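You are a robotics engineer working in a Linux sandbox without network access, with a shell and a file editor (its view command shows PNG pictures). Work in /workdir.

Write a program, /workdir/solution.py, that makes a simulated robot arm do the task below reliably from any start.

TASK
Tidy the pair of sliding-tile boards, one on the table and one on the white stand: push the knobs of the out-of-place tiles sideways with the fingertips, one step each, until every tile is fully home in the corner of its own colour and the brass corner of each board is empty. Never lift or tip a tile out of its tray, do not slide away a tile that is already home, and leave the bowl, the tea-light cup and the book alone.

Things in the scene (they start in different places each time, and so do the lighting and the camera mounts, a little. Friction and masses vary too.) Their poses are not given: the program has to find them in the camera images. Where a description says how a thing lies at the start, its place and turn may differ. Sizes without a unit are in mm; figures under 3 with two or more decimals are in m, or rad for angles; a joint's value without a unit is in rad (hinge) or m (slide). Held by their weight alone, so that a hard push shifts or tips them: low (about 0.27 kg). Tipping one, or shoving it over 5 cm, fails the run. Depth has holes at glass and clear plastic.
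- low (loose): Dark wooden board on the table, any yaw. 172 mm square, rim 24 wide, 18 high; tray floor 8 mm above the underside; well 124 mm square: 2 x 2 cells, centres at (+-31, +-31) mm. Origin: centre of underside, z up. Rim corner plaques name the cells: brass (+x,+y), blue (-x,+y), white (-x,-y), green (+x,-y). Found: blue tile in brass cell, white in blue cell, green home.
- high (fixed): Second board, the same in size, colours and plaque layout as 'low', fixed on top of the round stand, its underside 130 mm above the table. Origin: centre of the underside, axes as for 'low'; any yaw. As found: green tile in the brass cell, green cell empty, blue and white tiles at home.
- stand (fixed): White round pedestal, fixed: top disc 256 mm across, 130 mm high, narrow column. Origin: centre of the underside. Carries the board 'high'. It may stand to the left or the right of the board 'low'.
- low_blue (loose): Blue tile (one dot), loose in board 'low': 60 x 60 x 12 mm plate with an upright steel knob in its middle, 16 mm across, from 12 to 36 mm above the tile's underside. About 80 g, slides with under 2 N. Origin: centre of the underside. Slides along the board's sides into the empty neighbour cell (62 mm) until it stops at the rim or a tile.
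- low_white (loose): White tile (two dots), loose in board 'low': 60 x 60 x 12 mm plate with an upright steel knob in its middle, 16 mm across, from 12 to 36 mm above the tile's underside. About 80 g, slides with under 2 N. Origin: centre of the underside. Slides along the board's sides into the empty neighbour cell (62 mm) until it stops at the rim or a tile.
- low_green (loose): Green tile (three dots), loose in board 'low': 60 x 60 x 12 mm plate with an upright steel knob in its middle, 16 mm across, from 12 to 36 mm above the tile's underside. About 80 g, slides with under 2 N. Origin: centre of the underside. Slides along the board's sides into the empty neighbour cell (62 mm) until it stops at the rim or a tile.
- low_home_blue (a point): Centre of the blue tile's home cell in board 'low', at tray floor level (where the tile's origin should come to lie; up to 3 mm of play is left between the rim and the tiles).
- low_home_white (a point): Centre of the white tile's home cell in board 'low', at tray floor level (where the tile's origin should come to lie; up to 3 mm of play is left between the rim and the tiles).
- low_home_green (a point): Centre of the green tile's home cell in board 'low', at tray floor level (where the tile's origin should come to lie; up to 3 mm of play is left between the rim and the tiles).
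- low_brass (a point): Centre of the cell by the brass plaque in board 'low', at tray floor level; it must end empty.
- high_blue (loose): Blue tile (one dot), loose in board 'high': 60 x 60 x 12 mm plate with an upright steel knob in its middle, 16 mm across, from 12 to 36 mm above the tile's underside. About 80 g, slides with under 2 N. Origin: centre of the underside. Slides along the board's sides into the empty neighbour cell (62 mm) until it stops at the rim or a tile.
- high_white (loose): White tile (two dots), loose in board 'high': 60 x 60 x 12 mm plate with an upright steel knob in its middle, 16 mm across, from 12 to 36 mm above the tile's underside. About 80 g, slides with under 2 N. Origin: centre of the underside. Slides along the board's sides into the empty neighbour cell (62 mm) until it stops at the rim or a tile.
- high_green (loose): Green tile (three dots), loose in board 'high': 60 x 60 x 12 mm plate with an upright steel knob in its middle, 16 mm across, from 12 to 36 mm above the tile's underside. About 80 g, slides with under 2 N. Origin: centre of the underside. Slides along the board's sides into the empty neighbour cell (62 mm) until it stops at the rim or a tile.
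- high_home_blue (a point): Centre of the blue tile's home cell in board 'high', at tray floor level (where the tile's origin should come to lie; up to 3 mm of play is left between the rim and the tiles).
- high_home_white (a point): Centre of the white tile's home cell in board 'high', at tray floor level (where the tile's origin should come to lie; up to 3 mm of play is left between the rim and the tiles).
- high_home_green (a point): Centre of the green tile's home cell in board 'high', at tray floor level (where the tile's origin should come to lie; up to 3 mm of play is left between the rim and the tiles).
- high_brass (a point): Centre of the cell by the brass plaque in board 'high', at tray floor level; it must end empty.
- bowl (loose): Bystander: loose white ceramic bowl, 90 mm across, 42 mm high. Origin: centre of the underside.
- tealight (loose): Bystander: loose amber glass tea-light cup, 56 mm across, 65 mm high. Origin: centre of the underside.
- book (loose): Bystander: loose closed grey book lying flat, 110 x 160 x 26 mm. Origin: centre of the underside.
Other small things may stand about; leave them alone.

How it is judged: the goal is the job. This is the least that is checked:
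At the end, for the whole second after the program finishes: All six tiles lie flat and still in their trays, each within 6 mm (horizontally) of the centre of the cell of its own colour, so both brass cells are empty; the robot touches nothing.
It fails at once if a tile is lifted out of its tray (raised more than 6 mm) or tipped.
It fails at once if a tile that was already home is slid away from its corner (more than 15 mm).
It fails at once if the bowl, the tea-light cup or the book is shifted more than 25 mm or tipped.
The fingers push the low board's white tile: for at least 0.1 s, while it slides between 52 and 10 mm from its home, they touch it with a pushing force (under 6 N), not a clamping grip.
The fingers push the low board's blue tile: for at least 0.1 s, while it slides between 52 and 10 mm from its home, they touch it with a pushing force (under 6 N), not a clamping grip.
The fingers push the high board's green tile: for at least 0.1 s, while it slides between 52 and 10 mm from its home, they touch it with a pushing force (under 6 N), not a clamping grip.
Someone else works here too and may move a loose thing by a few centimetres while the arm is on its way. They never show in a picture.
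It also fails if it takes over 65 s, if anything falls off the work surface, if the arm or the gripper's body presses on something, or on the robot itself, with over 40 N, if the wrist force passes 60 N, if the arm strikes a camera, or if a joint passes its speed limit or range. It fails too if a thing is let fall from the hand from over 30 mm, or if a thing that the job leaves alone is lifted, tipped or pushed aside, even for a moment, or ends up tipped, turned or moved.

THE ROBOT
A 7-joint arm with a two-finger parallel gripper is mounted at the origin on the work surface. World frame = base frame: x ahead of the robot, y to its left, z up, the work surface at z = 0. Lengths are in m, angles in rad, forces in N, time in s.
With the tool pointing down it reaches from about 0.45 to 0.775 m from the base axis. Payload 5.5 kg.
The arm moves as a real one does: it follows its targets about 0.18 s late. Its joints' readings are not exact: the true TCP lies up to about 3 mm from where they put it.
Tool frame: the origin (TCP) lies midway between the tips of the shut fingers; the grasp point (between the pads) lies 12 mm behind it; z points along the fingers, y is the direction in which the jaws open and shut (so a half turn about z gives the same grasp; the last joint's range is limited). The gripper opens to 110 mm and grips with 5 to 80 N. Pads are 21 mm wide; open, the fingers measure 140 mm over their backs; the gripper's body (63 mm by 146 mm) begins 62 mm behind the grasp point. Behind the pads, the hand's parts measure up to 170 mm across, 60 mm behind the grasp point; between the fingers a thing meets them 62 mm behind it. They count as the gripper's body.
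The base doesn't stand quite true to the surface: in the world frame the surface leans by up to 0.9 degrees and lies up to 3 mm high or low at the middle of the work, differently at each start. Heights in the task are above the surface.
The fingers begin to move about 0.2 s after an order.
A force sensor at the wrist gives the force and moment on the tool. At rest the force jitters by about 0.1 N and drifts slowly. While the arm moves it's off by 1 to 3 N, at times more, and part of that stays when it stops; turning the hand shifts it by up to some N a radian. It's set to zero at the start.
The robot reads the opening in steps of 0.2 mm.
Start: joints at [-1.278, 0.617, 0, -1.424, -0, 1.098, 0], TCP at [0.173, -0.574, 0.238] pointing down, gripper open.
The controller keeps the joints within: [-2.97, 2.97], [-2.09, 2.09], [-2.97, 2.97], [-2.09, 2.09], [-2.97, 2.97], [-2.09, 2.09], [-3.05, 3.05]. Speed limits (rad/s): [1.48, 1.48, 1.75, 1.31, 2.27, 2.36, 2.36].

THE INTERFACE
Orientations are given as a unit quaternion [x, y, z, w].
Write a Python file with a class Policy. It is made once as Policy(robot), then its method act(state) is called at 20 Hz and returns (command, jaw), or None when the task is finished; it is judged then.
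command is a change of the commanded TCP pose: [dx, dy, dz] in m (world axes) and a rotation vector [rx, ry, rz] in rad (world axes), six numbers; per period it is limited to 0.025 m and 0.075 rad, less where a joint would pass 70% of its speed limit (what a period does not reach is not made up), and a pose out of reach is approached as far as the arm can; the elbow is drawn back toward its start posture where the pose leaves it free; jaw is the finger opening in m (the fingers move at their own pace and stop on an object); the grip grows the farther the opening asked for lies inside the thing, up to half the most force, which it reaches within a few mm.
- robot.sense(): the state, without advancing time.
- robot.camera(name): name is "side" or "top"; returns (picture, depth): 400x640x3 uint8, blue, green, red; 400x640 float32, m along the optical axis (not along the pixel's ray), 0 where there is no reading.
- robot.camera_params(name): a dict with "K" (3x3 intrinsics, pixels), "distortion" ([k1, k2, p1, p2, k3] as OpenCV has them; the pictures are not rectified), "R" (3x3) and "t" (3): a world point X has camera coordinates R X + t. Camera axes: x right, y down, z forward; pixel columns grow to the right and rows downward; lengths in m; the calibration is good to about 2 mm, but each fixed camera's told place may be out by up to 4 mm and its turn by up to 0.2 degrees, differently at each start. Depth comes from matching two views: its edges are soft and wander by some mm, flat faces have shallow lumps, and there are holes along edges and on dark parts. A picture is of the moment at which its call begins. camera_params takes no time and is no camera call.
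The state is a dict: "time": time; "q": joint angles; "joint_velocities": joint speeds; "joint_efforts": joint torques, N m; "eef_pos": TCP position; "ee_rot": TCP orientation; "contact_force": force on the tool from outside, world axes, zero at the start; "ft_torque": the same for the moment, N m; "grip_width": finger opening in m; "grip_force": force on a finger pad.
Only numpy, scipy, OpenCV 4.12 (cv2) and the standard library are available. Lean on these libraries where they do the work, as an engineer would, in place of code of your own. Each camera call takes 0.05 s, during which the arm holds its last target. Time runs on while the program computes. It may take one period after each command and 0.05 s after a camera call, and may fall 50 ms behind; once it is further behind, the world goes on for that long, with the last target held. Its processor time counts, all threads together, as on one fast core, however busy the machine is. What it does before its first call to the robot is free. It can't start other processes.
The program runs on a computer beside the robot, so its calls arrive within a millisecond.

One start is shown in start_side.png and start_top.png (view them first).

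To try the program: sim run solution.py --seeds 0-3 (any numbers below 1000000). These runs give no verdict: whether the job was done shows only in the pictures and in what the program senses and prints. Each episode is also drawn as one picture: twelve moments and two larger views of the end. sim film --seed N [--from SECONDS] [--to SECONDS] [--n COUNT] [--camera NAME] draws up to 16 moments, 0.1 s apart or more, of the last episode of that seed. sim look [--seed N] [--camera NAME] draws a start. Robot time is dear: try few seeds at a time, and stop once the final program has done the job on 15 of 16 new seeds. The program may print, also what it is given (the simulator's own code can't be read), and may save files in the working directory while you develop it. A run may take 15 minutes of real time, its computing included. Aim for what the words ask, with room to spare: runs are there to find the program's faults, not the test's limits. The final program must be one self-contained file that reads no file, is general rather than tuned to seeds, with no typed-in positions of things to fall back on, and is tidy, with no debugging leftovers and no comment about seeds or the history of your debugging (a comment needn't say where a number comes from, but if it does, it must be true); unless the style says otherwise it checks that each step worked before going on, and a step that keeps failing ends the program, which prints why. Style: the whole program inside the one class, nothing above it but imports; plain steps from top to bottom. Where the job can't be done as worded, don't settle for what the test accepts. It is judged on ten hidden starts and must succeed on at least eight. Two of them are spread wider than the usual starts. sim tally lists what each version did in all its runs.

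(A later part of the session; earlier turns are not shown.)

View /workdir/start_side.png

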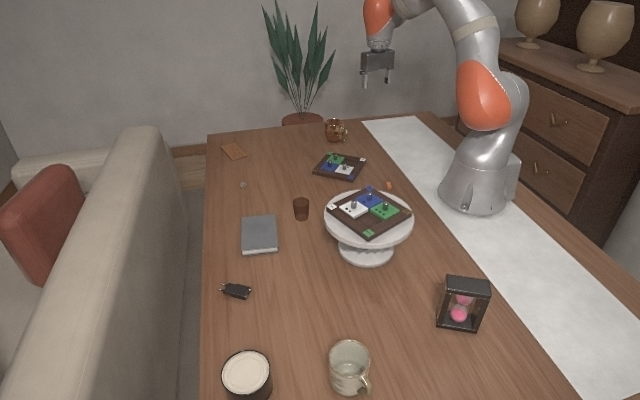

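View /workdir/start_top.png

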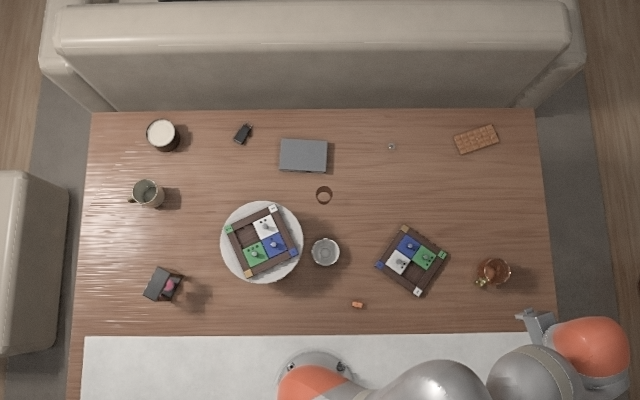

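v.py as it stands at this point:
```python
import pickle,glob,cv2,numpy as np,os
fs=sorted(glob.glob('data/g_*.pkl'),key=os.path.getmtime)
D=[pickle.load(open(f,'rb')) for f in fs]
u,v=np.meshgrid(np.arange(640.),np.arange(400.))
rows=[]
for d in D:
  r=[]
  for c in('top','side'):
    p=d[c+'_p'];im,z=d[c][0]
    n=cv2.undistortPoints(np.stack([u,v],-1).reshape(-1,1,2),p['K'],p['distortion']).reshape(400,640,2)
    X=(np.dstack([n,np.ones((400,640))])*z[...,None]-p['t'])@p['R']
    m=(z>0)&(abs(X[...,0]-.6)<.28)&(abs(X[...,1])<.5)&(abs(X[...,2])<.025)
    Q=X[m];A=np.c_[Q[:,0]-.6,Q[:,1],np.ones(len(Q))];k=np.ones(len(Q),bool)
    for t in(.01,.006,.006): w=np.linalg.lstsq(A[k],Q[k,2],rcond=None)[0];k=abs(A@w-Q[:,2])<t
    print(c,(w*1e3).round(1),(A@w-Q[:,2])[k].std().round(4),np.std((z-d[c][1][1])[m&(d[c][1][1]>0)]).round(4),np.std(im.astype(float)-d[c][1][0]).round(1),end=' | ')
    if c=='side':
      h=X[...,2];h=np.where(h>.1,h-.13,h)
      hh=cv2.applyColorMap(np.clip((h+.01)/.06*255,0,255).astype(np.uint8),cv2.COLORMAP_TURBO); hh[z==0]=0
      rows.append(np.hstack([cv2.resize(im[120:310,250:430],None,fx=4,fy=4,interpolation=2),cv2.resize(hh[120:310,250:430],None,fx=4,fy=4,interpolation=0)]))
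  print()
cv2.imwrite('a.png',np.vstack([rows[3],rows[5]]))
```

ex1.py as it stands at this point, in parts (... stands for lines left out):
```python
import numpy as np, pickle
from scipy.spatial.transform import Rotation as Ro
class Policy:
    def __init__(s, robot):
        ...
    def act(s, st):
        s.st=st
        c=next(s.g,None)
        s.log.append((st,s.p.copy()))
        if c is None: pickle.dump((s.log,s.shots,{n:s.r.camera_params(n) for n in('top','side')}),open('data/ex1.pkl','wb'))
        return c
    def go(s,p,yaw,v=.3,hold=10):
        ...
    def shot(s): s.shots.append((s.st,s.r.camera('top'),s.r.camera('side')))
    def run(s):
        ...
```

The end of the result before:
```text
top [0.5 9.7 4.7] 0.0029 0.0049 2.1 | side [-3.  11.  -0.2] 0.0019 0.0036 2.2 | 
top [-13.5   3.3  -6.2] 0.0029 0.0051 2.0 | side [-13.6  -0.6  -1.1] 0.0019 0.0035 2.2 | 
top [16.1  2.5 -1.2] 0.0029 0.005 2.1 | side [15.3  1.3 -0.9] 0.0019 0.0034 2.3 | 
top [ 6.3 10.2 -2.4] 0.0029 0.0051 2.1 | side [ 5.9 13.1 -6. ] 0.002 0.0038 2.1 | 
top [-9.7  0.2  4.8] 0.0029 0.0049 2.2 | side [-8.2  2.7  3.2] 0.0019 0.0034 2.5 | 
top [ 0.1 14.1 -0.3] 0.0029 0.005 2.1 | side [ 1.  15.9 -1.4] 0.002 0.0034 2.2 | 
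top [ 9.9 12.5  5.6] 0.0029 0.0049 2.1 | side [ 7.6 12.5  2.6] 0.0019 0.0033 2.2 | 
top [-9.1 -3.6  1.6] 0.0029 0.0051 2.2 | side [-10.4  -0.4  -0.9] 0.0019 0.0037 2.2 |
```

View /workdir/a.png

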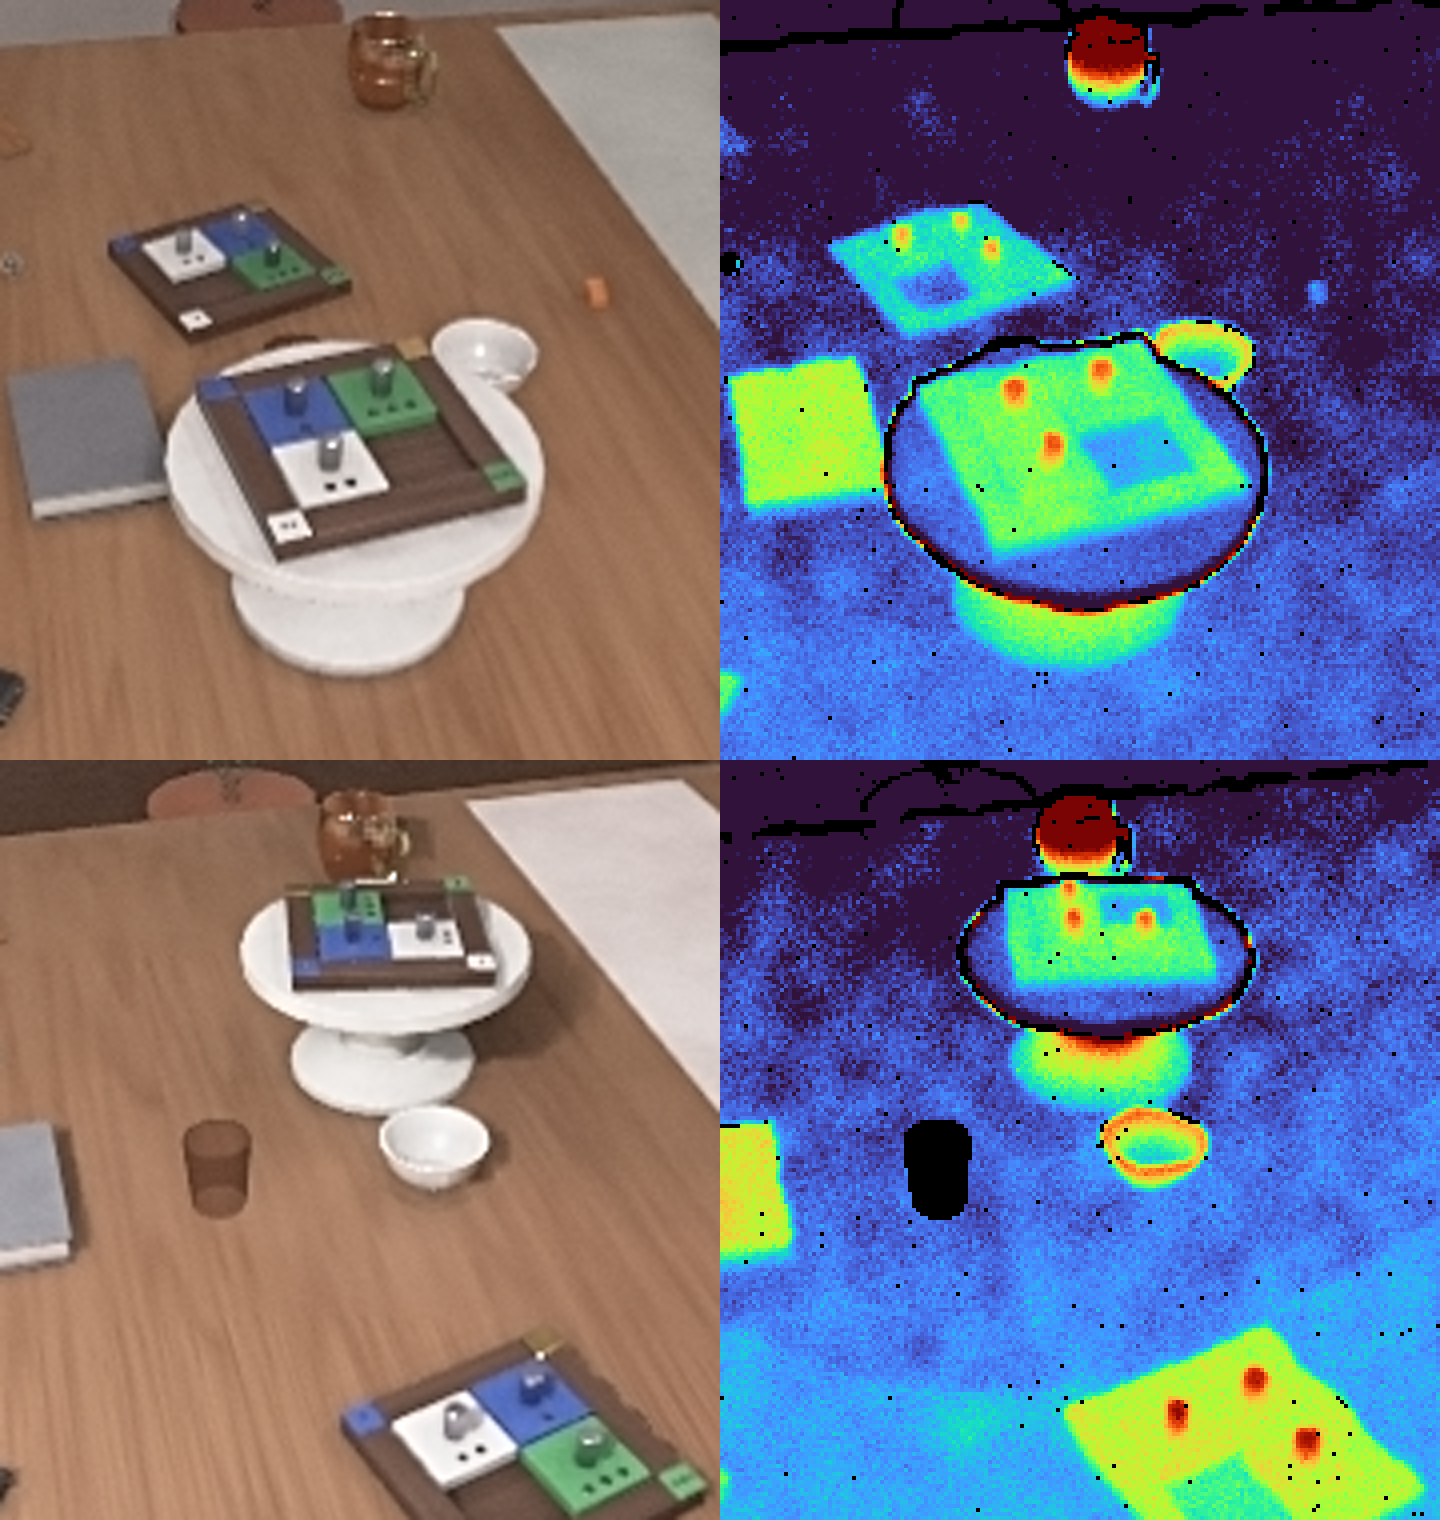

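```bash
cd /workdir; cat > solution.py <<'E'
import cv2
import numpy as np
from scipy.optimize import least_squares
from scipy.spatial.transform import Rotation


class Policy:
    """Tidies two sliding-tile boards by pushing the knobs with the shut fingertips.

    Positions are in the table frame: the world frame, leant so that the table is z = 0.
    A board's "fit" holds its x, y and yaw, then each tile's x and y on the board.
    """

    PERIOD = 0.05
    TIME_LIMIT = 61.0
    TRIES = 3
    WORK_MIDDLE = np.array([0.6, 0.0, 0.0])
    WORK_HALF = np.array([0.38, 0.62])

    # The boards; heights are above a board's underside.
    UNDERSIDES = {"low": 0.0, "high": 0.130}
    COLOURS = ("blue", "white", "green")
    CORNERS = np.array([[-1, 1], [-1, -1], [1, -1], [1, 1]])  # blue, white, green, brass
    HOMES = 0.031 * CORNERS[:3]
    PLAQUES = 0.074 * CORNERS
    BOARD_HALF, WELL_HALF, TILE_HALF, PLAQUE_HALF, KNOB_RADIUS = 0.086, 0.062, 0.030, 0.011, 0.008
    FLOOR, RIM_TOP, TILE_TOP, KNOB_TOP = 0.008, 0.018, 0.020, 0.044

    # The hand; half sizes are along the tool's x and y.
    FINGERS_HALF = np.array([0.0105, 0.015])
    BODY_HALF = np.array([0.032, 0.073])
    BODY_ABOVE_TIP = 0.072

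    # The push.
    TRAVEL_HEIGHT, HOVER_HEIGHT, PUSH_HEIGHT = 0.215, 0.064, 0.029
    RUN_UP = 0.014
    STOP_SHORT = 0.012
    HOME_TOLERANCE = 0.0035

    def __init__(self, robot):
        cv2.setNumThreads(1)
        self.robot = robot
        self.steps = self.run()

    def act(self, state):
        self.state = state
        command = next(self.steps, None)
        return None if command is None else (command, 0.0)

    # ------------------------------------------------------------------ the job

    def run(self):
        self.target = np.array(self.state["eef_pos"])
        tool_x = Rotation.from_quat(self.state["ee_rot"]).apply([1, 0, 0])
        self.yaw = np.arctan2(tool_x[1], tool_x[0])
        self.level_cameras()
        try:
            boards = self.find_boards()
            for board in sorted(boards, key=lambda b: np.linalg.norm(b["fit"][:2] - self.tip()[:2])):
                yield from self.tidy(board)
            print("All six tiles are home.")
        except RuntimeError as reason:
            print("Stopped:", reason)
            yield from self.move([*self.tip()[:2], self.TRAVEL_HEIGHT])
            yield from self.settle()

    def tidy(self, board):
        """Push tiles until a clear view of the board shows all three at home."""
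        tries = [0, 0, 0]
        while (step := self.next_push(board)) is not None:
            tile, way = step
            name = f"the {board['name']} board's {self.COLOURS[tile]} tile"
            if tries[tile] == self.TRIES:
                raise RuntimeError(f"{name} is not home after {self.TRIES} tries")
            if self.state["time"] > self.TIME_LIMIT:
                raise RuntimeError(f"no time is left to push {name}")
            tries[tile] += 1
            if (yield from self.get_behind_knob(board, tile, way)):
                yield from self.push(board, tile, way)
            yield from self.rise(board)
            if not (board["seen"][tile] and self.next_push(board)):
                yield from self.look_from_aside(board)
            print(f"{self.state['time']:.1f} s: {name} is "
                  f"{1000 * np.linalg.norm(self.to_home(board)[tile]):.1f} mm from home")

    def next_push(self, board):
        """A stray tile whose way home is free and that way on the board; None if all are home."""
        tiles, gaps = board["fit"][3:].reshape(3, 2), self.to_home(board)
        strays = np.flatnonzero(np.linalg.norm(gaps, axis=1) > self.HOME_TOLERANCE)
        for tile in sorted(strays, key=lambda i: np.linalg.norm(gaps[i])):
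            axis = np.argmax(abs(gaps[tile]))
            way = np.eye(2)[axis] * np.sign(gaps[tile, axis])
            end = tiles[tile] + way * abs(gaps[tile, axis])
            room = abs(np.delete(tiles, tile, axis=0) - end).max(axis=1).min()
            if room > 2 * self.TILE_HALF - self.HOME_TOLERANCE:
                return tile, way
        if len(strays):
            raise RuntimeError(f"no stray tile of the {board['name']} board has a free way home")
        return None

    def get_behind_knob(self, board, tile, way):
        """Lower the fingers behind the knob, following the board if it is moved meanwhile."""
        for _ in range(self.TRIES):
            start, yaw = self.push_start(board, tile, way)
            yield from self.travel([*start, board["z"] + self.HOVER_HEIGHT], yaw)
            yield from self.settle(0.003)
            if not self.look(board):
                yield from self.look_from_aside(board)
                start, yaw = self.push_start(board, tile, way)
                yield from self.travel([*start, board["z"] + self.HOVER_HEIGHT], yaw)
                yield from self.settle(0.003)
            if np.linalg.norm(self.push_start(board, tile, way)[0] - start) > 0.004:
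                continue
            down = yield from self.move([*start, board["z"] + self.PUSH_HEIGHT], speed=0.05, force_limit=4.0)
            if down:
                yield from self.settle()
                self.look(board)
                if np.linalg.norm(self.push_start(board, tile, way)[0] - start) < 0.005:
                    return True
            yield from self.rise(board)
        return False

    def push(self, board, tile, way):
        """Slide the tile most of the way, measure what is left, creep that far and let go."""
        direction = np.r_[self.turn(board["fit"][2]) @ way, 0]
        left = self.RUN_UP + self.to_home(board)[tile] @ way
        end = self.tip() + direction * left
        free = yield from self.move(end - direction * self.STOP_SHORT, speed=0.04, force_limit=3.5)
        yield from self.settle()
        self.look(board)
        print('mid', self.to_home(board)[tile] @ way)
        if free:
            yield from self.move(self.tip() + direction * (self.to_home(board)[tile] @ way + 0.003), speed=0.005, force_limit=2.0)
            yield from self.settle()
        yield from self.move(self.tip() - direction * 0.006)
        yield from self.settle(0.002)
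        self.look(board)

    def push_start(self, board, tile, way):
        """Where the fingertips come down for a push, and the hand's yaw.

        The broad side of the shut fingers leads, unless the hand only has room when turned a quarter.
        """
        fit = board["fit"]
        knob = fit[:2] + self.turn(fit[2]) @ fit[3:].reshape(3, 2)[tile]
        heading = fit[2] + np.arctan2(way[1], way[0])
        axes = self.turn(heading)
        length = self.RUN_UP + self.to_home(board)[tile] @ way
        tall = self.obstacles[self.obstacles[:, 2] > board["z"] + self.PUSH_HEIGHT + self.BODY_ABOVE_TIP - 0.015]
        options = []
        for quarter in (0, 1):
            start = knob - axes[:, 0] * (self.KNOB_RADIUS + self.FINGERS_HALF[quarter] + self.RUN_UP)
            offsets = abs((tall[:, :2] - start) @ axes - [length / 2, 0]) - [length / 2, 0]
            room = (offsets - np.roll(self.BODY_HALF, quarter)).max(axis=1).min(initial=0.015)
            options.append((room, start, heading + quarter * np.pi / 2))
        _, start, yaw = max(options, key=lambda option: option[0])
        # The last joint is at zero when the tool's x points away from the base.
        yaws = yaw + np.pi * np.arange(-4, 5)
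        yaws = yaws[abs(yaws - np.arctan2(start[1], start[0])) < 2.3]
        return start, yaws[np.argmin(abs(yaws - self.yaw))]

    def look_from_aside(self, board):
        """Swing the arm out of the top camera's view of the board and measure all its tiles."""
        bearing = np.arctan2(board["fit"][1], board["fit"][0])
        inward = -1 if bearing > 0 else 1
        for side in (inward, -inward):
            place = self.turn(bearing + side * 0.5) @ self.WORK_MIDDLE[:2]
            swing = np.arctan2(place[1], place[0]) - np.arctan2(self.target[1], self.target[0])
            yield from self.travel([*place, self.TRAVEL_HEIGHT], self.yaw + swing)
            yield from self.settle(0.01)
            if self.look(board) and board["seen"].all():
                return
        raise RuntimeError(f"the {board['name']} board cannot be seen clearly")

    def to_home(self, board):
        return self.HOMES - board["fit"][3:].reshape(3, 2)

    # ------------------------------------------------------------------ moving

    def tip(self):
        return self.lean.T @ (self.state["eef_pos"] - self.origin)

    def rise(self, board):
        yield from self.move([*self.tip()[:2], board["z"] + self.HOVER_HEIGHT])
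        yield from self.settle(0.008)

    def travel(self, goal, yaw):
        """Go straight to a nearby place at the same height; else up, around the base and down."""
        here = self.tip()
        if np.linalg.norm(goal[:2] - here[:2]) < 0.16 and abs(goal[2] - here[2]) < 0.02:
            yield from self.move(goal, yaw, speed=0.2)
            return
        if here[2] < self.TRAVEL_HEIGHT - 0.01:
            yield from self.move([*here[:2], self.TRAVEL_HEIGHT])
            yield from self.settle(0.02)
        yield from self.move([*goal[:2], self.TRAVEL_HEIGHT], yaw, speed=0.35, arc=True)
        if goal[2] < self.TRAVEL_HEIGHT:
            yield from self.settle(0.02)
            yield from self.move(goal)

    def move(self, goal, yaw=None, speed=0.22, arc=False, force_limit=np.inf):
        """Move smoothly at a mean speed; stop and return False if a force resists the move."""
        start, goal = self.target, self.origin + self.lean @ goal
        spin = 0.0 if yaw is None else yaw - self.yaw
        distance = np.linalg.norm(goal - start)
        count = int(np.ceil(max(distance / speed, abs(spin) / 0.9, 0.3) / self.PERIOD))
        share = np.linspace(0, 1, count + 1)
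        share = share ** 2 * (3 - 2 * share)
        path = start + share[:, None] * (goal - start)
        if arc:
            sweep = complex(*start[:2]) * (complex(*goal[:2]) / complex(*start[:2])) ** share
            path[:, 0], path[:, 1] = sweep.real, sweep.imag
        resting_force = self.state["contact_force"]
        for point, twist in zip(path[1:], spin * np.diff(share)):
            yield self.aim(point, twist)
            if (resting_force - self.state["contact_force"]) @ (goal - start) > force_limit * max(distance, 1e-6):
                yield self.aim(np.array(self.state["eef_pos"]))
                return False
        return True

    def aim(self, point, twist=0.0):
        """The command that puts the arm's target at a world point and turns the hand further."""
        command = np.r_[point - self.target, 0, 0, twist]
        self.target, self.yaw = point, self.yaw + twist
        return command

    def settle(self, within=0.0005):
        """Wait until the arm has caught up with its target."""
        for _ in range(self.TRIES):
            for _ in range(14):
                if np.linalg.norm(self.target - self.state["eef_pos"]) < within:
                    return
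                yield np.zeros(6)
            goal, self.target = self.target, np.array(self.state["eef_pos"])
            yield from self.move(self.lean.T @ (goal - self.origin), speed=0.05, force_limit=4.0)
        raise RuntimeError("the arm does not reach its target")

    @staticmethod
    def turn(angle):
        return np.array([[np.cos(angle), -np.sin(angle)], [np.sin(angle), np.cos(angle)]])

    # ------------------------------------------------------------------ seeing

    def level_cameras(self):
        """Fit the table in each camera's depth, refer the cameras to it and note what stands on it."""
        self.cameras, planes = {}, []
        for name in ("top", "side"):
            camera = self.cameras[name] = dict(self.robot.camera_params(name))
            depth = np.median([self.robot.camera(name)[1] for _ in range(3)], axis=0)
            pixels = np.indices(depth.shape, float)[::-1].reshape(2, -1).T
            rays = cv2.undistortPoints(pixels[:, None].copy(), camera["K"], camera["distortion"])
            camera["rays"] = np.dstack([rays.reshape(*depth.shape, 2), np.ones(depth.shape)])
            cloud = ((camera["rays"] * depth[..., None])[depth > 0] - camera["t"]) @ camera["R"] - self.WORK_MIDDLE
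            points = cloud[(abs(cloud) < [0.28, 0.5, 0.025]).all(axis=1)]
            terms, plane = np.c_[points[:, :2], np.ones(len(points))], np.zeros(3)
            for band in (0.025, 0.01, 0.006, 0.006):
                near = abs(terms @ plane - points[:, 2]) < band
                plane = np.linalg.lstsq(terms[near], points[near, 2], rcond=None)[0]
            planes.append(plane)
            lean, origin = self.table_frame(plane)
            camera["R"], camera["t"] = camera["R"] @ lean, camera["R"] @ origin + camera["t"]
            if name == "top":
                cloud = (cloud + self.WORK_MIDDLE - origin) @ lean
                self.obstacles = cloud[(cloud[:, 2] > 0.05) & (cloud[:, 2] < self.TRAVEL_HEIGHT)]
        plane = np.mean(planes, axis=0)
        plane[2] = np.clip(plane[2], -0.003, 0.003)
        self.lean, self.origin = self.table_frame(plane)

    def table_frame(self, plane):
        """Rotation and origin of the table, from its two slopes and its height at the middle."""
        lean = Rotation.from_rotvec([plane[1], -plane[0], 0]).as_matrix()
        return lean, self.WORK_MIDDLE + [0, 0, plane[2]] - lean @ self.WORK_MIDDLE

    def find_boards(self):
        """Find both boards from above, then place each midway between the two cameras' opinions."""
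        boards = []
        for name, z in self.UNDERSIDES.items():
            board = {"name": name, "z": z, "bias": {camera: np.zeros(2) for camera in self.cameras}}
            views = self.take_views(board)
            guess = self.search(views[:1], self.WORK_MIDDLE[:2], self.WORK_HALF, np.radians(np.arange(-180, 180, 5)))
            opinions = [self.refine([view], guess) for view in views]
            if all(found for _, found, _ in opinions):
                middle = np.mean([fit[:2] for fit, _, _ in opinions], axis=0)
                board["bias"] = {camera: fit[:2] - middle for camera, (fit, _, _) in zip(self.cameras, opinions)}
            board["fit"] = opinions[0][0]
            if not (self.look(board) and board["seen"].all()):
                raise RuntimeError(f"the {name} board was not found")
            boards.append(board)
        return boards

    def look(self, board):
        """Measure the board anew near its last place; False if too little of it shows."""
        views, last = self.take_views(board), board["fit"]
        guess = self.search(views, last[:2], (0.2, 0.2), last[2] + np.radians(np.arange(-36, 37, 4)))
        fit, found, board["seen"] = self.refine(views, guess)
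        if found:
            board["fit"] = np.where(np.r_[[True] * 3, np.repeat(board["seen"], 2)], fit, last)
        return found

    def take_views(self, board):
        """A picture from each camera, with the pixels marked in which nothing hides the board's level."""
        views = []
        for name, camera in self.cameras.items():
            picture, depth = self.robot.camera(name)
            view = dict(camera, t=camera["t"] + camera["R"] @ [*board["bias"][name], board["z"]])
            height = depth * (view["rays"] @ view["R"][:, 2]) - view["t"] @ view["R"][:, 2]
            hidden = cv2.dilate(np.uint8(height > self.KNOB_TOP + 0.006), np.ones((5, 5)))
            hidden |= cv2.morphologyEx(np.uint8(depth == 0), cv2.MORPH_OPEN, np.ones((5, 5)))
            tip = self.tip() - [0, 0, board["z"]]
            fingers = tip[:2] + (self.CORNERS * (self.FINGERS_HALF + 0.005)) @ self.turn(self.yaw).T
            outline = self.project(view, self.prism(fingers, tip[2] - 0.003, tip[2] + self.BODY_ABOVE_TIP))
            cv2.fillConvexPoly(hidden, cv2.convexHull(np.int32(outline.round())), 1)
            view["clear"] = hidden == 0
            view["picture"] = np.float32(picture)
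            blue, green, red = cv2.split(view["picture"] + 1)
            colours = np.dstack([(blue > 1.3 * red) & (blue > 1.2 * green),
                                 (blue > 0.85 * red) & (blue < 1.15 * red) & (green > 110),
                                 (green > 1.2 * red) & (green > 1.1 * blue)])
            raised = (height > self.FLOOR) | (depth == 0)
            view["colours"] = np.float32(np.dstack([colours & raised[..., None], view["clear"]]) & view["clear"][..., None])
            views.append(view)
        return views

    def search(self, views, middle, half, yaws, cell=0.004):
        """A rough fit: match the board's colour pattern on a map seen from above, then find the tiles."""
        places = middle + self.grid(half, cell)
        seen = self.colour_map(views, places)
        best = (-np.inf,)
        for yaw in yaws:
            local = self.grid((0.12, 0.12), cell) @ self.turn(yaw)
            ring = abs(local).max(axis=2)
            pattern = np.zeros((*ring.shape, 4), np.float32)
            pattern[ring < self.BOARD_HALF] = [-1, -1, -1, 0]
            pattern[ring < self.WELL_HALF] = [1, 1, 1, -0.1]
            for colour in range(3):
                pattern[abs(local - self.PLAQUES[colour]).max(axis=2) < self.PLAQUE_HALF, colour] = 3
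            scores = cv2.matchTemplate(seen, pattern, cv2.TM_CCORR)
            _, score, _, (column, row) = cv2.minMaxLoc(scores)
            if score > best[0]:
                best = (score, places[row + len(ring) // 2, column + len(ring) // 2], yaw)
        _, centre, yaw = best
        local = self.grid((self.WELL_HALF, self.WELL_HALF), 0.001)
        well = self.colour_map(views, centre + local @ self.turn(yaw).T)
        tiles = []
        for colour in range(3):
            votes = well[..., colour] - 0.3 * well[..., 3]
            column, row = cv2.minMaxLoc(cv2.matchTemplate(votes, np.ones((63, 63), np.float32), cv2.TM_CCORR))[3]
            tiles.extend(local[row + 31, column + 31])
        return np.r_[centre, yaw, tiles]

    def colour_map(self, views, places):
        """How blue, white, green and visible the given places are at the height of the tiles' tops."""
        points = np.c_[places.reshape(-1, 2), np.full(places.size // 2, self.TILE_TOP)]
        return sum(cv2.remap(view["colours"], np.float32(self.project(view, points)).reshape(places.shape),
                             None, cv2.INTER_LINEAR) for view in views)

    def refine(self, views, guess):
        """Adjust a fit until a drawing of the board matches the pictures.

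        Returns the fit, whether it shows the board well enough to trust, and the same for each tile.
        """
        unit = np.array([0.001, 0.001, 0.015] + [0.001] * 6)
        nudge = np.zeros(9)
        for _ in range(2):
            patches = [patch for view in views if (patch := self.cut_patch(view, guess + nudge * unit))]
            if not patches:
                return guess, False, np.zeros(3, bool)

            def misfit(change):
                errors = [(self.draw(patch, guess + change * unit, patch["palette"]) - patch["picture"])[patch["clear"]]
                          for patch in patches]
                return np.r_[np.concatenate(errors).ravel() / 15, 0.1 * change]

            def slopes(change):
                return np.transpose([misfit(change + step) - misfit(change - step) for step in np.eye(9)]) / 2

            result = least_squares(misfit, nudge, slopes, loss="soft_l1", x_scale=5.0, ftol=1e-3, max_nfev=6)
            nudge = result.x
        spread = np.sqrt(np.diag(np.linalg.inv(result.jac.T @ result.jac)))
        shown = np.max([patch["shown"] for patch in patches], axis=0)
        self.dbg = (spread, shown, nudge, patches)
        found = spread[:3].max() < 0.8 and (shown > 0.2).sum() >= 2
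        return guess + nudge * unit, found, found & (shown > 0.2) & (spread[3:].reshape(3, 2).max(axis=1) < 1.0)

    def cut_patch(self, view, fit):
        """The part of a view that shows the board, with the colour that each of its parts has there."""
        corners = self.project(view, self.prism(self.square(fit, 0, self.BOARD_HALF), 0, self.KNOB_TOP))
        size = view["clear"].shape[::-1]
        (left, top), (right, bottom) = np.clip([corners.min(axis=0) - 2, corners.max(axis=0) + 3], 0, size).astype(int)
        patch = dict(view, corner=(left, top), **{key: view[key][top:bottom, left:right]
                                                  for key in ("picture", "clear", "colours")})
        if patch["clear"].sum() < 100:
            return None
        patch["picture"] = cv2.GaussianBlur(patch["picture"], (0, 0), 0.5)
        parts = np.dstack([self.draw(patch, fit, np.eye(15)[:, i:i + 3] * 255) for i in range(0, 15, 3)]) / 255
        patch["clear"] = patch["clear"] & (parts.sum(axis=2) > 0.9)
        if patch["clear"].sum() < 100:
            return None
        shares, picture = parts[patch["clear"]], patch["picture"][patch["clear"]]
        mean = picture.mean(axis=0)
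        patch["palette"] = mean + np.linalg.solve(shares.T @ shares + 0.1 * np.eye(15), shares.T @ (picture - mean))
        tops = parts[..., :3]
        patch["shown"] = (tops * patch["colours"][..., :3]).sum(axis=(0, 1)) / (tops.sum(axis=(0, 1)) + 1)
        return patch

    def draw(self, patch, fit, palette, zoom=4):
        """Paint the board as a camera sees it.

        The palette holds three tile tops, three tile sides, three knobs, four plaques, the rim and the floor.
        """
        tiles = fit[3:].reshape(3, 2)
        rim = (self.BOARD_HALF + self.WELL_HALF) / 2
        eye = (-patch["R"].T @ patch["t"])[:2] - fit[:2]
        near = np.sign(eye @ self.turn(fit[2]))
        blocks = [(13, 0, self.BOARD_HALF, 0.004, self.RIM_TOP), (14, 0, self.WELL_HALF, self.RIM_TOP, self.RIM_TOP)]
        blocks += [(3 + i, tile, self.TILE_HALF, self.FLOOR, self.TILE_TOP) for i, tile in enumerate(tiles)]
        blocks += [(13, axis * near * rim, self.BOARD_HALF - axis * rim, 0.004, self.RIM_TOP) for axis in np.eye(2)]
        blocks += [(9 + i, at, self.PLAQUE_HALF, self.RIM_TOP, self.RIM_TOP + 0.001) for i, at in enumerate(self.PLAQUES)]
        blocks += [(3 + i, tile, self.TILE_HALF, self.RIM_TOP, self.TILE_TOP) for i, tile in enumerate(tiles)]
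        blocks += [(i, tile, self.TILE_HALF, self.TILE_TOP, self.TILE_TOP) for i, tile in enumerate(tiles)]
        blocks += [(6 + i, tile, 0.8 * self.KNOB_RADIUS, self.TILE_TOP, self.KNOB_TOP) for i, tile in enumerate(tiles)]
        points = [self.prism(self.square(fit, at, half), low, high) for _, at, half, low, high in blocks]
        pixels = (self.project(patch, np.concatenate(points)) - patch["corner"] + 0.5) * zoom - 0.5
        rows, columns = patch["clear"].shape
        canvas = np.zeros((rows * zoom, columns * zoom, 3), np.uint8)
        for block, outline in zip(blocks, np.int32(np.round(16 * pixels)).reshape(-1, 8, 2)):
            cv2.fillConvexPoly(canvas, cv2.convexHull(outline), palette[block[0]].tolist(), shift=4)
        return cv2.GaussianBlur(np.float32(cv2.resize(canvas, (columns, rows), interpolation=cv2.INTER_AREA)), (0, 0), 0.6)

    def square(self, fit, centre, half):
        """Corners on the table of a rectangle on the board."""
        return fit[:2] + (centre + self.CORNERS * half) @ self.turn(fit[2]).T

    @staticmethod
    def prism(corners, low, high):
        points = np.empty((2, 4, 3))
        points[..., :2], points[0, :, 2], points[1, :, 2] = corners, low, high
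        return points.reshape(8, 3)

    @staticmethod
    def grid(half, cell):
        x, y = (cell * np.arange(-round(h / cell), round(h / cell) + 1) for h in half)
        return np.dstack(np.meshgrid(x, y))

    @staticmethod
    def project(view, points):
        return cv2.projectPoints(points, cv2.Rodrigues(view["R"])[0], view["t"], view["K"], view["distortion"])[0][:, 0]
E
cat > off.py <<'E'
import pickle,glob,cv2,numpy as np,os,time
from solution import Policy
np.set_printoptions(precision=1,suppress=True,linewidth=200)
fs=sorted(glob.glob('data/g_*.pkl'),key=os.path.getmtime)
class R:
    def __init__(s,d): s.d=d;s.i=0
    def camera(s,n): s.i+=1; return s.d[n][s.i%len(s.d[n])]
    def camera_params(s,n): return s.d[n+'_p']
ims=[]
class P(Policy):
    def refine(s,v,g):
        t=time.process_time();r=super().refine(v,g)
        sp,sh,nu,pa=s.dbg
        print(len(v),r[0]*1e3,r[1],r[2]*1,'sp',(sp*100).astype(int),'sh',(sh*100).astype(int),'nu %.1f t %.2f'%(abs(nu).max(),time.process_time()-t))
        if len(v)==2:
            row=[]
            for p in pa:
                for a in (p['picture'],s.draw(p,r[0],p['palette'])*p['clear'][...,None]): row.append(cv2.resize(a,(240,240),interpolation=2))
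            while len(row)<4: row.append(row[0]*0)
            ims.append(np.hstack(row))
        return r
if __name__=='__main__':
  for f in fs:
    d=pickle.load(open(f,'rb'));p=P(R(d));p.state=d['st'];p.yaw=0
    t=time.process_time();p.level_cameras();b=p.find_boards();print('T',time.process_time()-t,[x['bias']['top']*2e3 for x in b])
  log,sh,C=pickle.load(open('data/ex1.pkl','rb'))
  d={'top':[sh[0][1]],'side':[sh[0][2]],'top_p':C['top'],'side_p':C['side']};p=P(R(d));p.state=sh[0][0];p.yaw=0;p.level_cameras();b=p.find_boards()
  for s in sh[1:6]:
    d['top']=[s[1]];d['side']=[s[2]];p.state=s[0]
    t=time.process_time()
    for x in b:p.look(x)
    print((time.process_time()-t)/2)
  cv2.imwrite('a.png',np.hstack([np.vstack(ims[:6]),np.vstack(ims[-6:])]))
E
OMP_NUM_THREADS=1 python3 off.py
```

View /workdir/a.png

```text
1 [ 623.3 -259.  1438.5   30.1   31.9  -31.6   31.5   31.1  -30.8] True [1 1 1] sp [11 12  7 22 27 15 15 27 33] sh [87 85 68] nu 3.3 t 0.18
1 [ 618.5 -261.1 1441.9   32.3   30.8  -30.    30.9   30.7  -31.4] True [1 1 1] sp [30 37 24 54 36 53 32 76 54] sh [76 74 64] nu 2.8 t 0.11
2 [ 621.  -259.9 1439.1   30.8   32.2  -31.5   31.4   31.7  -30.2] True [1 1 1] sp [11 11  7 16 19 14 13 24 18] sh [82 84 68] nu 1.7 t 0.27
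1 [ 613.3  150.  -787.1  -30.9   30.5  -30.5  -32.    31.5   28.4] True [1 1 1] sp [10 10  6 17 20 12 12 17 15] sh [69 74 71] nu 2.0 t 0.20
1 [ 607.5  146.4 -800.4  -32.4   33.5  -31.3  -29.    29.8   33.6] True [1 1 1] sp [14 14 10 22 19 17 18 23 25] sh [82 80 84] nu 5.6 t 0.14
2 [ 610.4  148.3 -786.8  -30.9   32.5  -30.7  -30.4   32.    31. ] True [1 1 1] sp [ 6  6  6 13 11 11  9 16 20] sh [89 81 61] nu 3.5 t 0.41
T 3.547529129 [array([4.7, 2.1]), array([5.8, 3.6])]
1 [ 474.9  155.9 -572.8   32.1   31.8  -31.8   30.3   30.7  -30.4] True [1 1 1] sp [13 12  8 28 17 19 13 26 13] sh [88 91 78] nu 4.1 t 0.24
1 [ 476.5  148.3 -578.6   31.5   33.6  -31.3   33.3   31.3  -28. ] True [1 1 1] sp [12 14  8 20 24 15 18 18 30] sh [91 91 80] nu 7.7 t 0.20
2 [ 476.8  152.2 -571.2   31.    31.6  -32.1   30.3   30.2  -30.2] True [1 1 1] sp [ 9  8  6 15 16 11 11 14 15] sh [84 92 82] nu 3.2 t 0.34
1 [ 462.4 -346.7 1747.8  -31.3   31.9  -29.7  -31.2   31.1   30.1] True [1 1 1] sp [12 13  8 17 23 15 15 14 18] sh [88 74 77] nu 2.9 t 0.20
1 [ 464.9 -353.9 1733.4  -26.8   33.   -26.3  -32.4   32.7   30.8] True [0 1 1] sp [ 44  52  31 204  87  52  51  97  73] sh [52 85 66] nu 5.9 t 0.12
2 [ 464.2 -350.5 1745.   -31.3   32.4  -29.2  -30.6   31.1   30.3] True [1 1 1] sp [12 11  8 17 21 15 15 14 21] sh [82 80 75] nu 3.3 t 0.29
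T 3.5673883230000003 [array([-1.5,  7.6]), array([-2.5,  7.2])]
1 [  534.1   133.9 -2133.1    31.3    30.6   -30.3    30.1    30.6   -31.1] True [1 1 1] sp [12 13  9 29 27 17 12 16 19] sh [62 91 71] nu 4.6 t 0.18
1 [  533.6   135.9 -2123.4    32.3    29.8   -29.7    30.6    33.7   -33.9] True [1 1 1] sp [13 10  8 35 30 18 18 26 24] sh [80 82 75] nu 3.9 t 0.20
2 [  533.    136.  -2128.7    31.     31.6   -29.9    30.8    28.7   -30.8] True [1 1 1] sp [ 8  7  6 22 19 11 10 19 15] sh [86 90 67] nu 3.7 t 0.36
1 [ 533.7 -310.3   78.   -28.1   28.8  -30.7  -31.3   30.3   31.6] True [1 1 1] sp [13 15  9 36 27 13 18 22 26] sh [72 81 69] nu 2.9 t 0.18
1 [ 531.3 -309.6   89.3  -29.6   32.   -29.2  -28.3   31.1   29.3] True [1 1 1] sp [51 43 34 53 65 54 67 66 70] sh [55 53 67] nu 2.4 t 0.13
2 [ 533.1 -309.7   76.9  -32.2   31.1  -31.1  -31.2   30.3   31.5] True [1 1 1] sp [16 13  9 21 21 17 14 23 18] sh [72 92 87] nu 1.2 t 0.20
T 3.3976811310000006 [array([ 0.5, -2. ]), array([ 2.5, -0.7])]
1 [  606.8  -233.  -2798.2    30.4    31.9   -31.     30.4    32.3   -30.7] True [1 1 1] sp [11 11  8 27 28 16 14 36 23] sh [73 92 70] nu 3.9 t 0.18
1 [  606.4  -235.3 -2784.9    28.4    27.6   -33.     29.6    28.7   -34.7] True [1 1 1] sp [31 36 25 67 69 37 28 46 62] sh [33 86 68] nu 3.7 t 0.10
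2 [  607.3  -233.2 -2790.2    32.3    31.4   -30.2    30.7    29.4   -31. ] True [1 1 1] sp [12 11  8 25 26 16 13 28 25] sh [84 83 71] nu 2.4 t 0.27
1 [  587.    193.8 -2990.6   -31.6    30.1   -29.5   -30.5    31.6    30.5] True [1 1 1] sp [13 11  8 19 19 14 12 17 21] sh [79 85 71] nu 2.6 t 0.24
1 [  586.    193.8 -2981.3   -31.9    29.4   -31.    -31.7    30.9    32.7] True [1 1 1] sp [14 12 10 28 32 12 13 37 40] sh [89 85 82] nu 2.9 t 0.23
2 [  585.6   194.3 -2990.1   -32.6    30.6   -31.    -30.5    30.6    30.1] True [1 1 1] sp [ 8  7  6 15 16 10  9 17 21] sh [79 91 74] nu 3.1 t 0.41
T 3.817549916000001 [array([0.4, 2.3]), array([1., 0.])]
1 [  503.8  -231.5 -1057.3    31.6    31.6   -29.6    30.7    30.    -30.9] True [1 1 1] sp [15 15 11 31 27 20 18 26 33] sh [76 81 59] nu 0.7 t 0.17
1 [  502.7  -228.7 -1069.6    31.3    32.6   -29.2    31.9    33.5   -28.5] True [1 1 1] sp [25 16 15 64 75 27 30 56 53] sh [75 84 71] nu 3.5 t 0.10
2 [  503.7  -228.5 -1054.     34.     30.6   -28.     30.3    30.1   -31.7] True [1 1 1] sp [11 11  8 23 25 15 16 20 31] sh [78 85 68] nu 5.1 t 0.33
1 [ 475.3  204.3 2413.   -31.8   30.5  -31.   -30.8   31.3   30.3] True [1 1 1] sp [12 11  8 24 20 15 11 24 18] sh [70 77 65] nu 2.3 t 0.18
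1 [ 477.9  208.2 2419.6  -29.6   31.8  -31.1  -30.9   32.5   27.7] True [1 1 1] sp [12 16 12 26 29 19 19 25 29] sh [86 79 80] nu 4.2 t 0.17
2 [ 476.6  207.2 2407.9  -31.3   30.8  -31.1  -31.    31.1   28.4] True [1 1 1] sp [ 8  9  6 16 20 10 11 15 15] sh [83 92 59] nu 2.7 t 0.40
T 3.658665193000001 [array([ 1.1, -2.7]), array([-2.6, -3.9])]
1 [  486.7   313.3 -2858.3    31.9    32.6   -30.     30.9    30.4   -29.8] True [1 1 1] sp [11 12  8 17 18 16 13 15 20] sh [87 74 70] nu 3.9 t 0.24
1 [  487.7   312.6 -2850.2    31.4    30.3   -30.6    29.4    29.9   -31.7] True [1 1 1] sp [ 8  7  6 20 17 11  9 14 16] sh [80 87 72] nu 3.7 t 0.24
2 [  487.    313.  -2853.4    31.     30.9   -30.7    30.     28.2   -31.4] True [1 1 1] sp [ 6  7  5 14 12  9 10 12 11] sh [92 89 71] nu 1.2 t 0.24
1 [  440.5  -179.5 -1753.3   -31.1    30.8   -31.    -31.5    30.     30.2] True [1 1 1] sp [10 11  7 19 17 14 12 18 18] sh [84 81 73] nu 1.2 t 0.19
1 [  441.8  -180.1 -1756.6   -31.6    31.    -31.7   -30.3    32.6    31.7] True [1 1 1] sp [20 20 17 45 29 22 16 53 44] sh [58 87 64] nu 2.7 t 0.16
2 [  441.   -179.8 -1754.3   -31.1    30.8   -31.2   -31.2    30.1    30.6] True [1 1 1] sp [ 8  9  6 14 14 12 11 16 18] sh [83 82 77] nu 0.9 t 0.23
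T 3.739682535 [array([-0.9,  0.6]), array([-1.2,  0.6])]
1 [ 567.8  302.7 2014.7   30.6   30.9  -31.4   31.3   28.8  -31.5] True [1 1 1] sp [11 11  8 17 13 12 13 19 16] sh [90 76 76] nu 2.7 t 0.20
1 [ 571.   304.4 2024.1   31.6   28.9  -29.9   31.    31.4  -29.6] True [1 1 1] sp [ 9  9  6 16 16 14 15 20 19] sh [90 81 74] nu 4.4 t 0.26
2 [ 569.6  304.4 2020.7   31.5   30.6  -30.8   30.7   30.6  -32.1] True [1 1 1] sp [ 6  7  4 12 12  9  9 13 11] sh [85 87 84] nu 2.5 t 0.44
1 [ 550.2 -158.4 3018.4  -31.    30.7  -30.3  -30.9   31.4   29.8] True [1 1 1] sp [13 13  8 20 19 14 14 21 18] sh [80 80 72] nu 2.4 t 0.18
1 [ 550.5 -155.4 3016.   -33.8   30.1  -34.4  -30.9   27.3   36.2] True [1 1 1] sp [36 25 19 58 90 37 33 51 58] sh [80 75 73] nu 6.2 t 0.16
2 [ 550.7 -156.8 3015.7  -30.9   30.7  -30.9  -30.9   31.3   29. ] True [1 1 1] sp [12  9  7 17 17 15 11 16 18] sh [79 85 69] nu 2.0 t 0.33
T 3.876832038 [array([-3.2, -1.7]), array([-0.3, -2.9])]
1 [  496.8  -127.3 -2046.6    31.2    31.8   -31.7    30.     29.3   -30.7] True [1 1 1] sp [14 14  9 30 32 21 14 29 24] sh [81 82 60] nu 4.8 t 0.21
1 [  501.3  -126.9 -2041.2    31.1    30.6   -33.4    30.8    28.4   -29.9] True [1 1 1] sp [28 21 19 79 58 34 23 68 53] sh [67 81 44] nu 3.6 t 0.13
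2 [  499.3  -127.1 -2046.4    30.7    31.4   -31.6    30.4    29.    -30.9] True [1 1 1] sp [12 11  8 26 19 16 12 26 18] sh [86 86 72] nu 4.0 t 0.22
1 [  518.3   343.8 -3075.5   -32.7    30.1   -30.5   -30.7    30.1    30.8] True [1 1 1] sp [12  9  7 21 16 13 13 14 13] sh [69 76 69] nu 3.8 t 0.21
1 [  520.1   344.2 -3070.2   -31.6    28.1   -31.8   -31.4    29.     28.9] True [1 1 1] sp [ 9  9  8 31 38  9 12 24 33] sh [79 83 73] nu 4.2 t 0.25
2 [  518.7   344.4 -3074.6   -33.3    30.7   -31.5   -30.6    29.4    30.4] True [1 1 1] sp [ 8  6  5 15 12  9  8 14 14] sh [86 84 74] nu 2.4 t 0.36
T 3.705039104000001 [array([-4.5, -0.3]), array([-1.8, -0.4])]
1 [ 623.2 -259.  1440.1   29.9   31.9  -31.5   31.4   31.9  -30.3] True [1 1 1] sp [12 12  8 23 33 15 13 30 27] sh [83 84 64] nu 3.2 t 0.19
1 [ 618.3 -261.6 1458.7   33.3   30.2  -28.8   31.    32.1  -31.2] True [1 1 1] sp [30 34 21 52 41 47 33 56 42] sh [73 63 73] nu 3.1 t 0.16
2 [ 620.5 -259.3 1442.2   30.2   31.1  -31.9   31.    30.9  -30.9] True [1 1 1] sp [11 12  8 17 17 15 12 21 17] sh [82 84 73] nu 1.3 t 0.21
1 [ 613.4  150.  -787.3  -30.4   30.6  -30.5  -32.    31.5   28.2] True [1 1 1] sp [10 10  7 16 19 11 11 17 15] sh [76 86 82] nu 2.0 t 0.24
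1 [ 607.6  146.4 -798.   -32.3   33.5  -31.8  -28.7   29.9   33.6] True [1 1 1] sp [12 13  9 19 20 15 17 20 29] sh [89 76 83] nu 4.6 t 0.20
2 [ 610.6  148.1 -789.4  -31.2   32.4  -30.8  -30.4   31.2   29.4] True [1 1 1] sp [ 6  7  5 12 11 11 12 15 14] sh [87 82 81] nu 3.4 t 0.40
2 [ 621.  -257.  1438.6   29.8   30.7  -32.6   30.6   27.1  -31. ] True [1 1 1] sp [20 21 14 32 26 36 28 26 38] sh [84 75 60] nu 2.1 t 0.28
2 [ 610.5  148.1 -791.2  -31.2   32.2  -30.5  -30.6   31.    29.1] True [1 1 1] sp [ 6  7  6 15 11 11 10 14 15] sh [86 76 80] nu 1.9 t 0.36
0.45260791900000186
2 [ 621.9 -256.7 1453.3   28.2   30.8  -32.9   31.6   26.9  -29.9] True [1 1 1] sp [18 16 13 23 22 31 24 23 24] sh [58 61 71] nu 3.6 t 0.21
2 [ 610.7  147.7 -789.   -31.3   31.6  -31.1  -31.2   30.6   28.7] True [1 1 1] sp [ 7  7  5 15 11 11 11 14 12] sh [72 85 75] nu 0.7 t 0.26
0.3563688660000004
2 [ 621.7 -258.1 1444.4   29.2   31.1  -32.1   31.5   28.3  -30.1] True [1 1 1] sp [18 15 12 21 29 31 24 18 22] sh [66 74 70] nu 3.1 t 0.35
2 [ 610.2  148.9 -786.4  -30.4   32.8  -29.8  -30.3   31.7   32.6] True [1 1 1] sp [ 6  7  5 12 13 10  9 15 16] sh [77 88 79] nu 2.9 t 0.41
0.5193448450000027
2 [ 621.2 -256.  1435.2   30.8   30.4  -35.3   30.5   26.5  -29.6] True [1 1 1] sp [21 26 18 51 32 42 32 26 26] sh [84 80 49] nu 4.3 t 0.22
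2 [ 610.3  148.1 -791.2  -31.2   32.9  -30.5  -30.1   31.    30.4] True [1 1 1] sp [ 6  6  6 14 12 10 11 15 16] sh [82 91 78] nu 1.9 t 0.38
0.43273177250000217
2 [ 620.6 -260.  1442.6   30.1   30.5  -31.7   31.3   30.8  -29.5] True [1 1 1] sp [11 13  8 21 24 14 14 21 23] sh [80 78 72] nu 4.5 t 0.33
2 [ 611.   148.5 -794.9  -32.3   32.6  -32.   -28.9   29.9   33.1] True [1 1 1] sp [11 13  8 21 23 13 19 21 24] sh [79 76 82] nu 3.7 t 0.23
0.40222396249999903
[ WARN:0@38.696] global loadsave.cpp:1063 imwrite_ Unsupported depth image for selected encoder is fallbacked to CV_8U.
```

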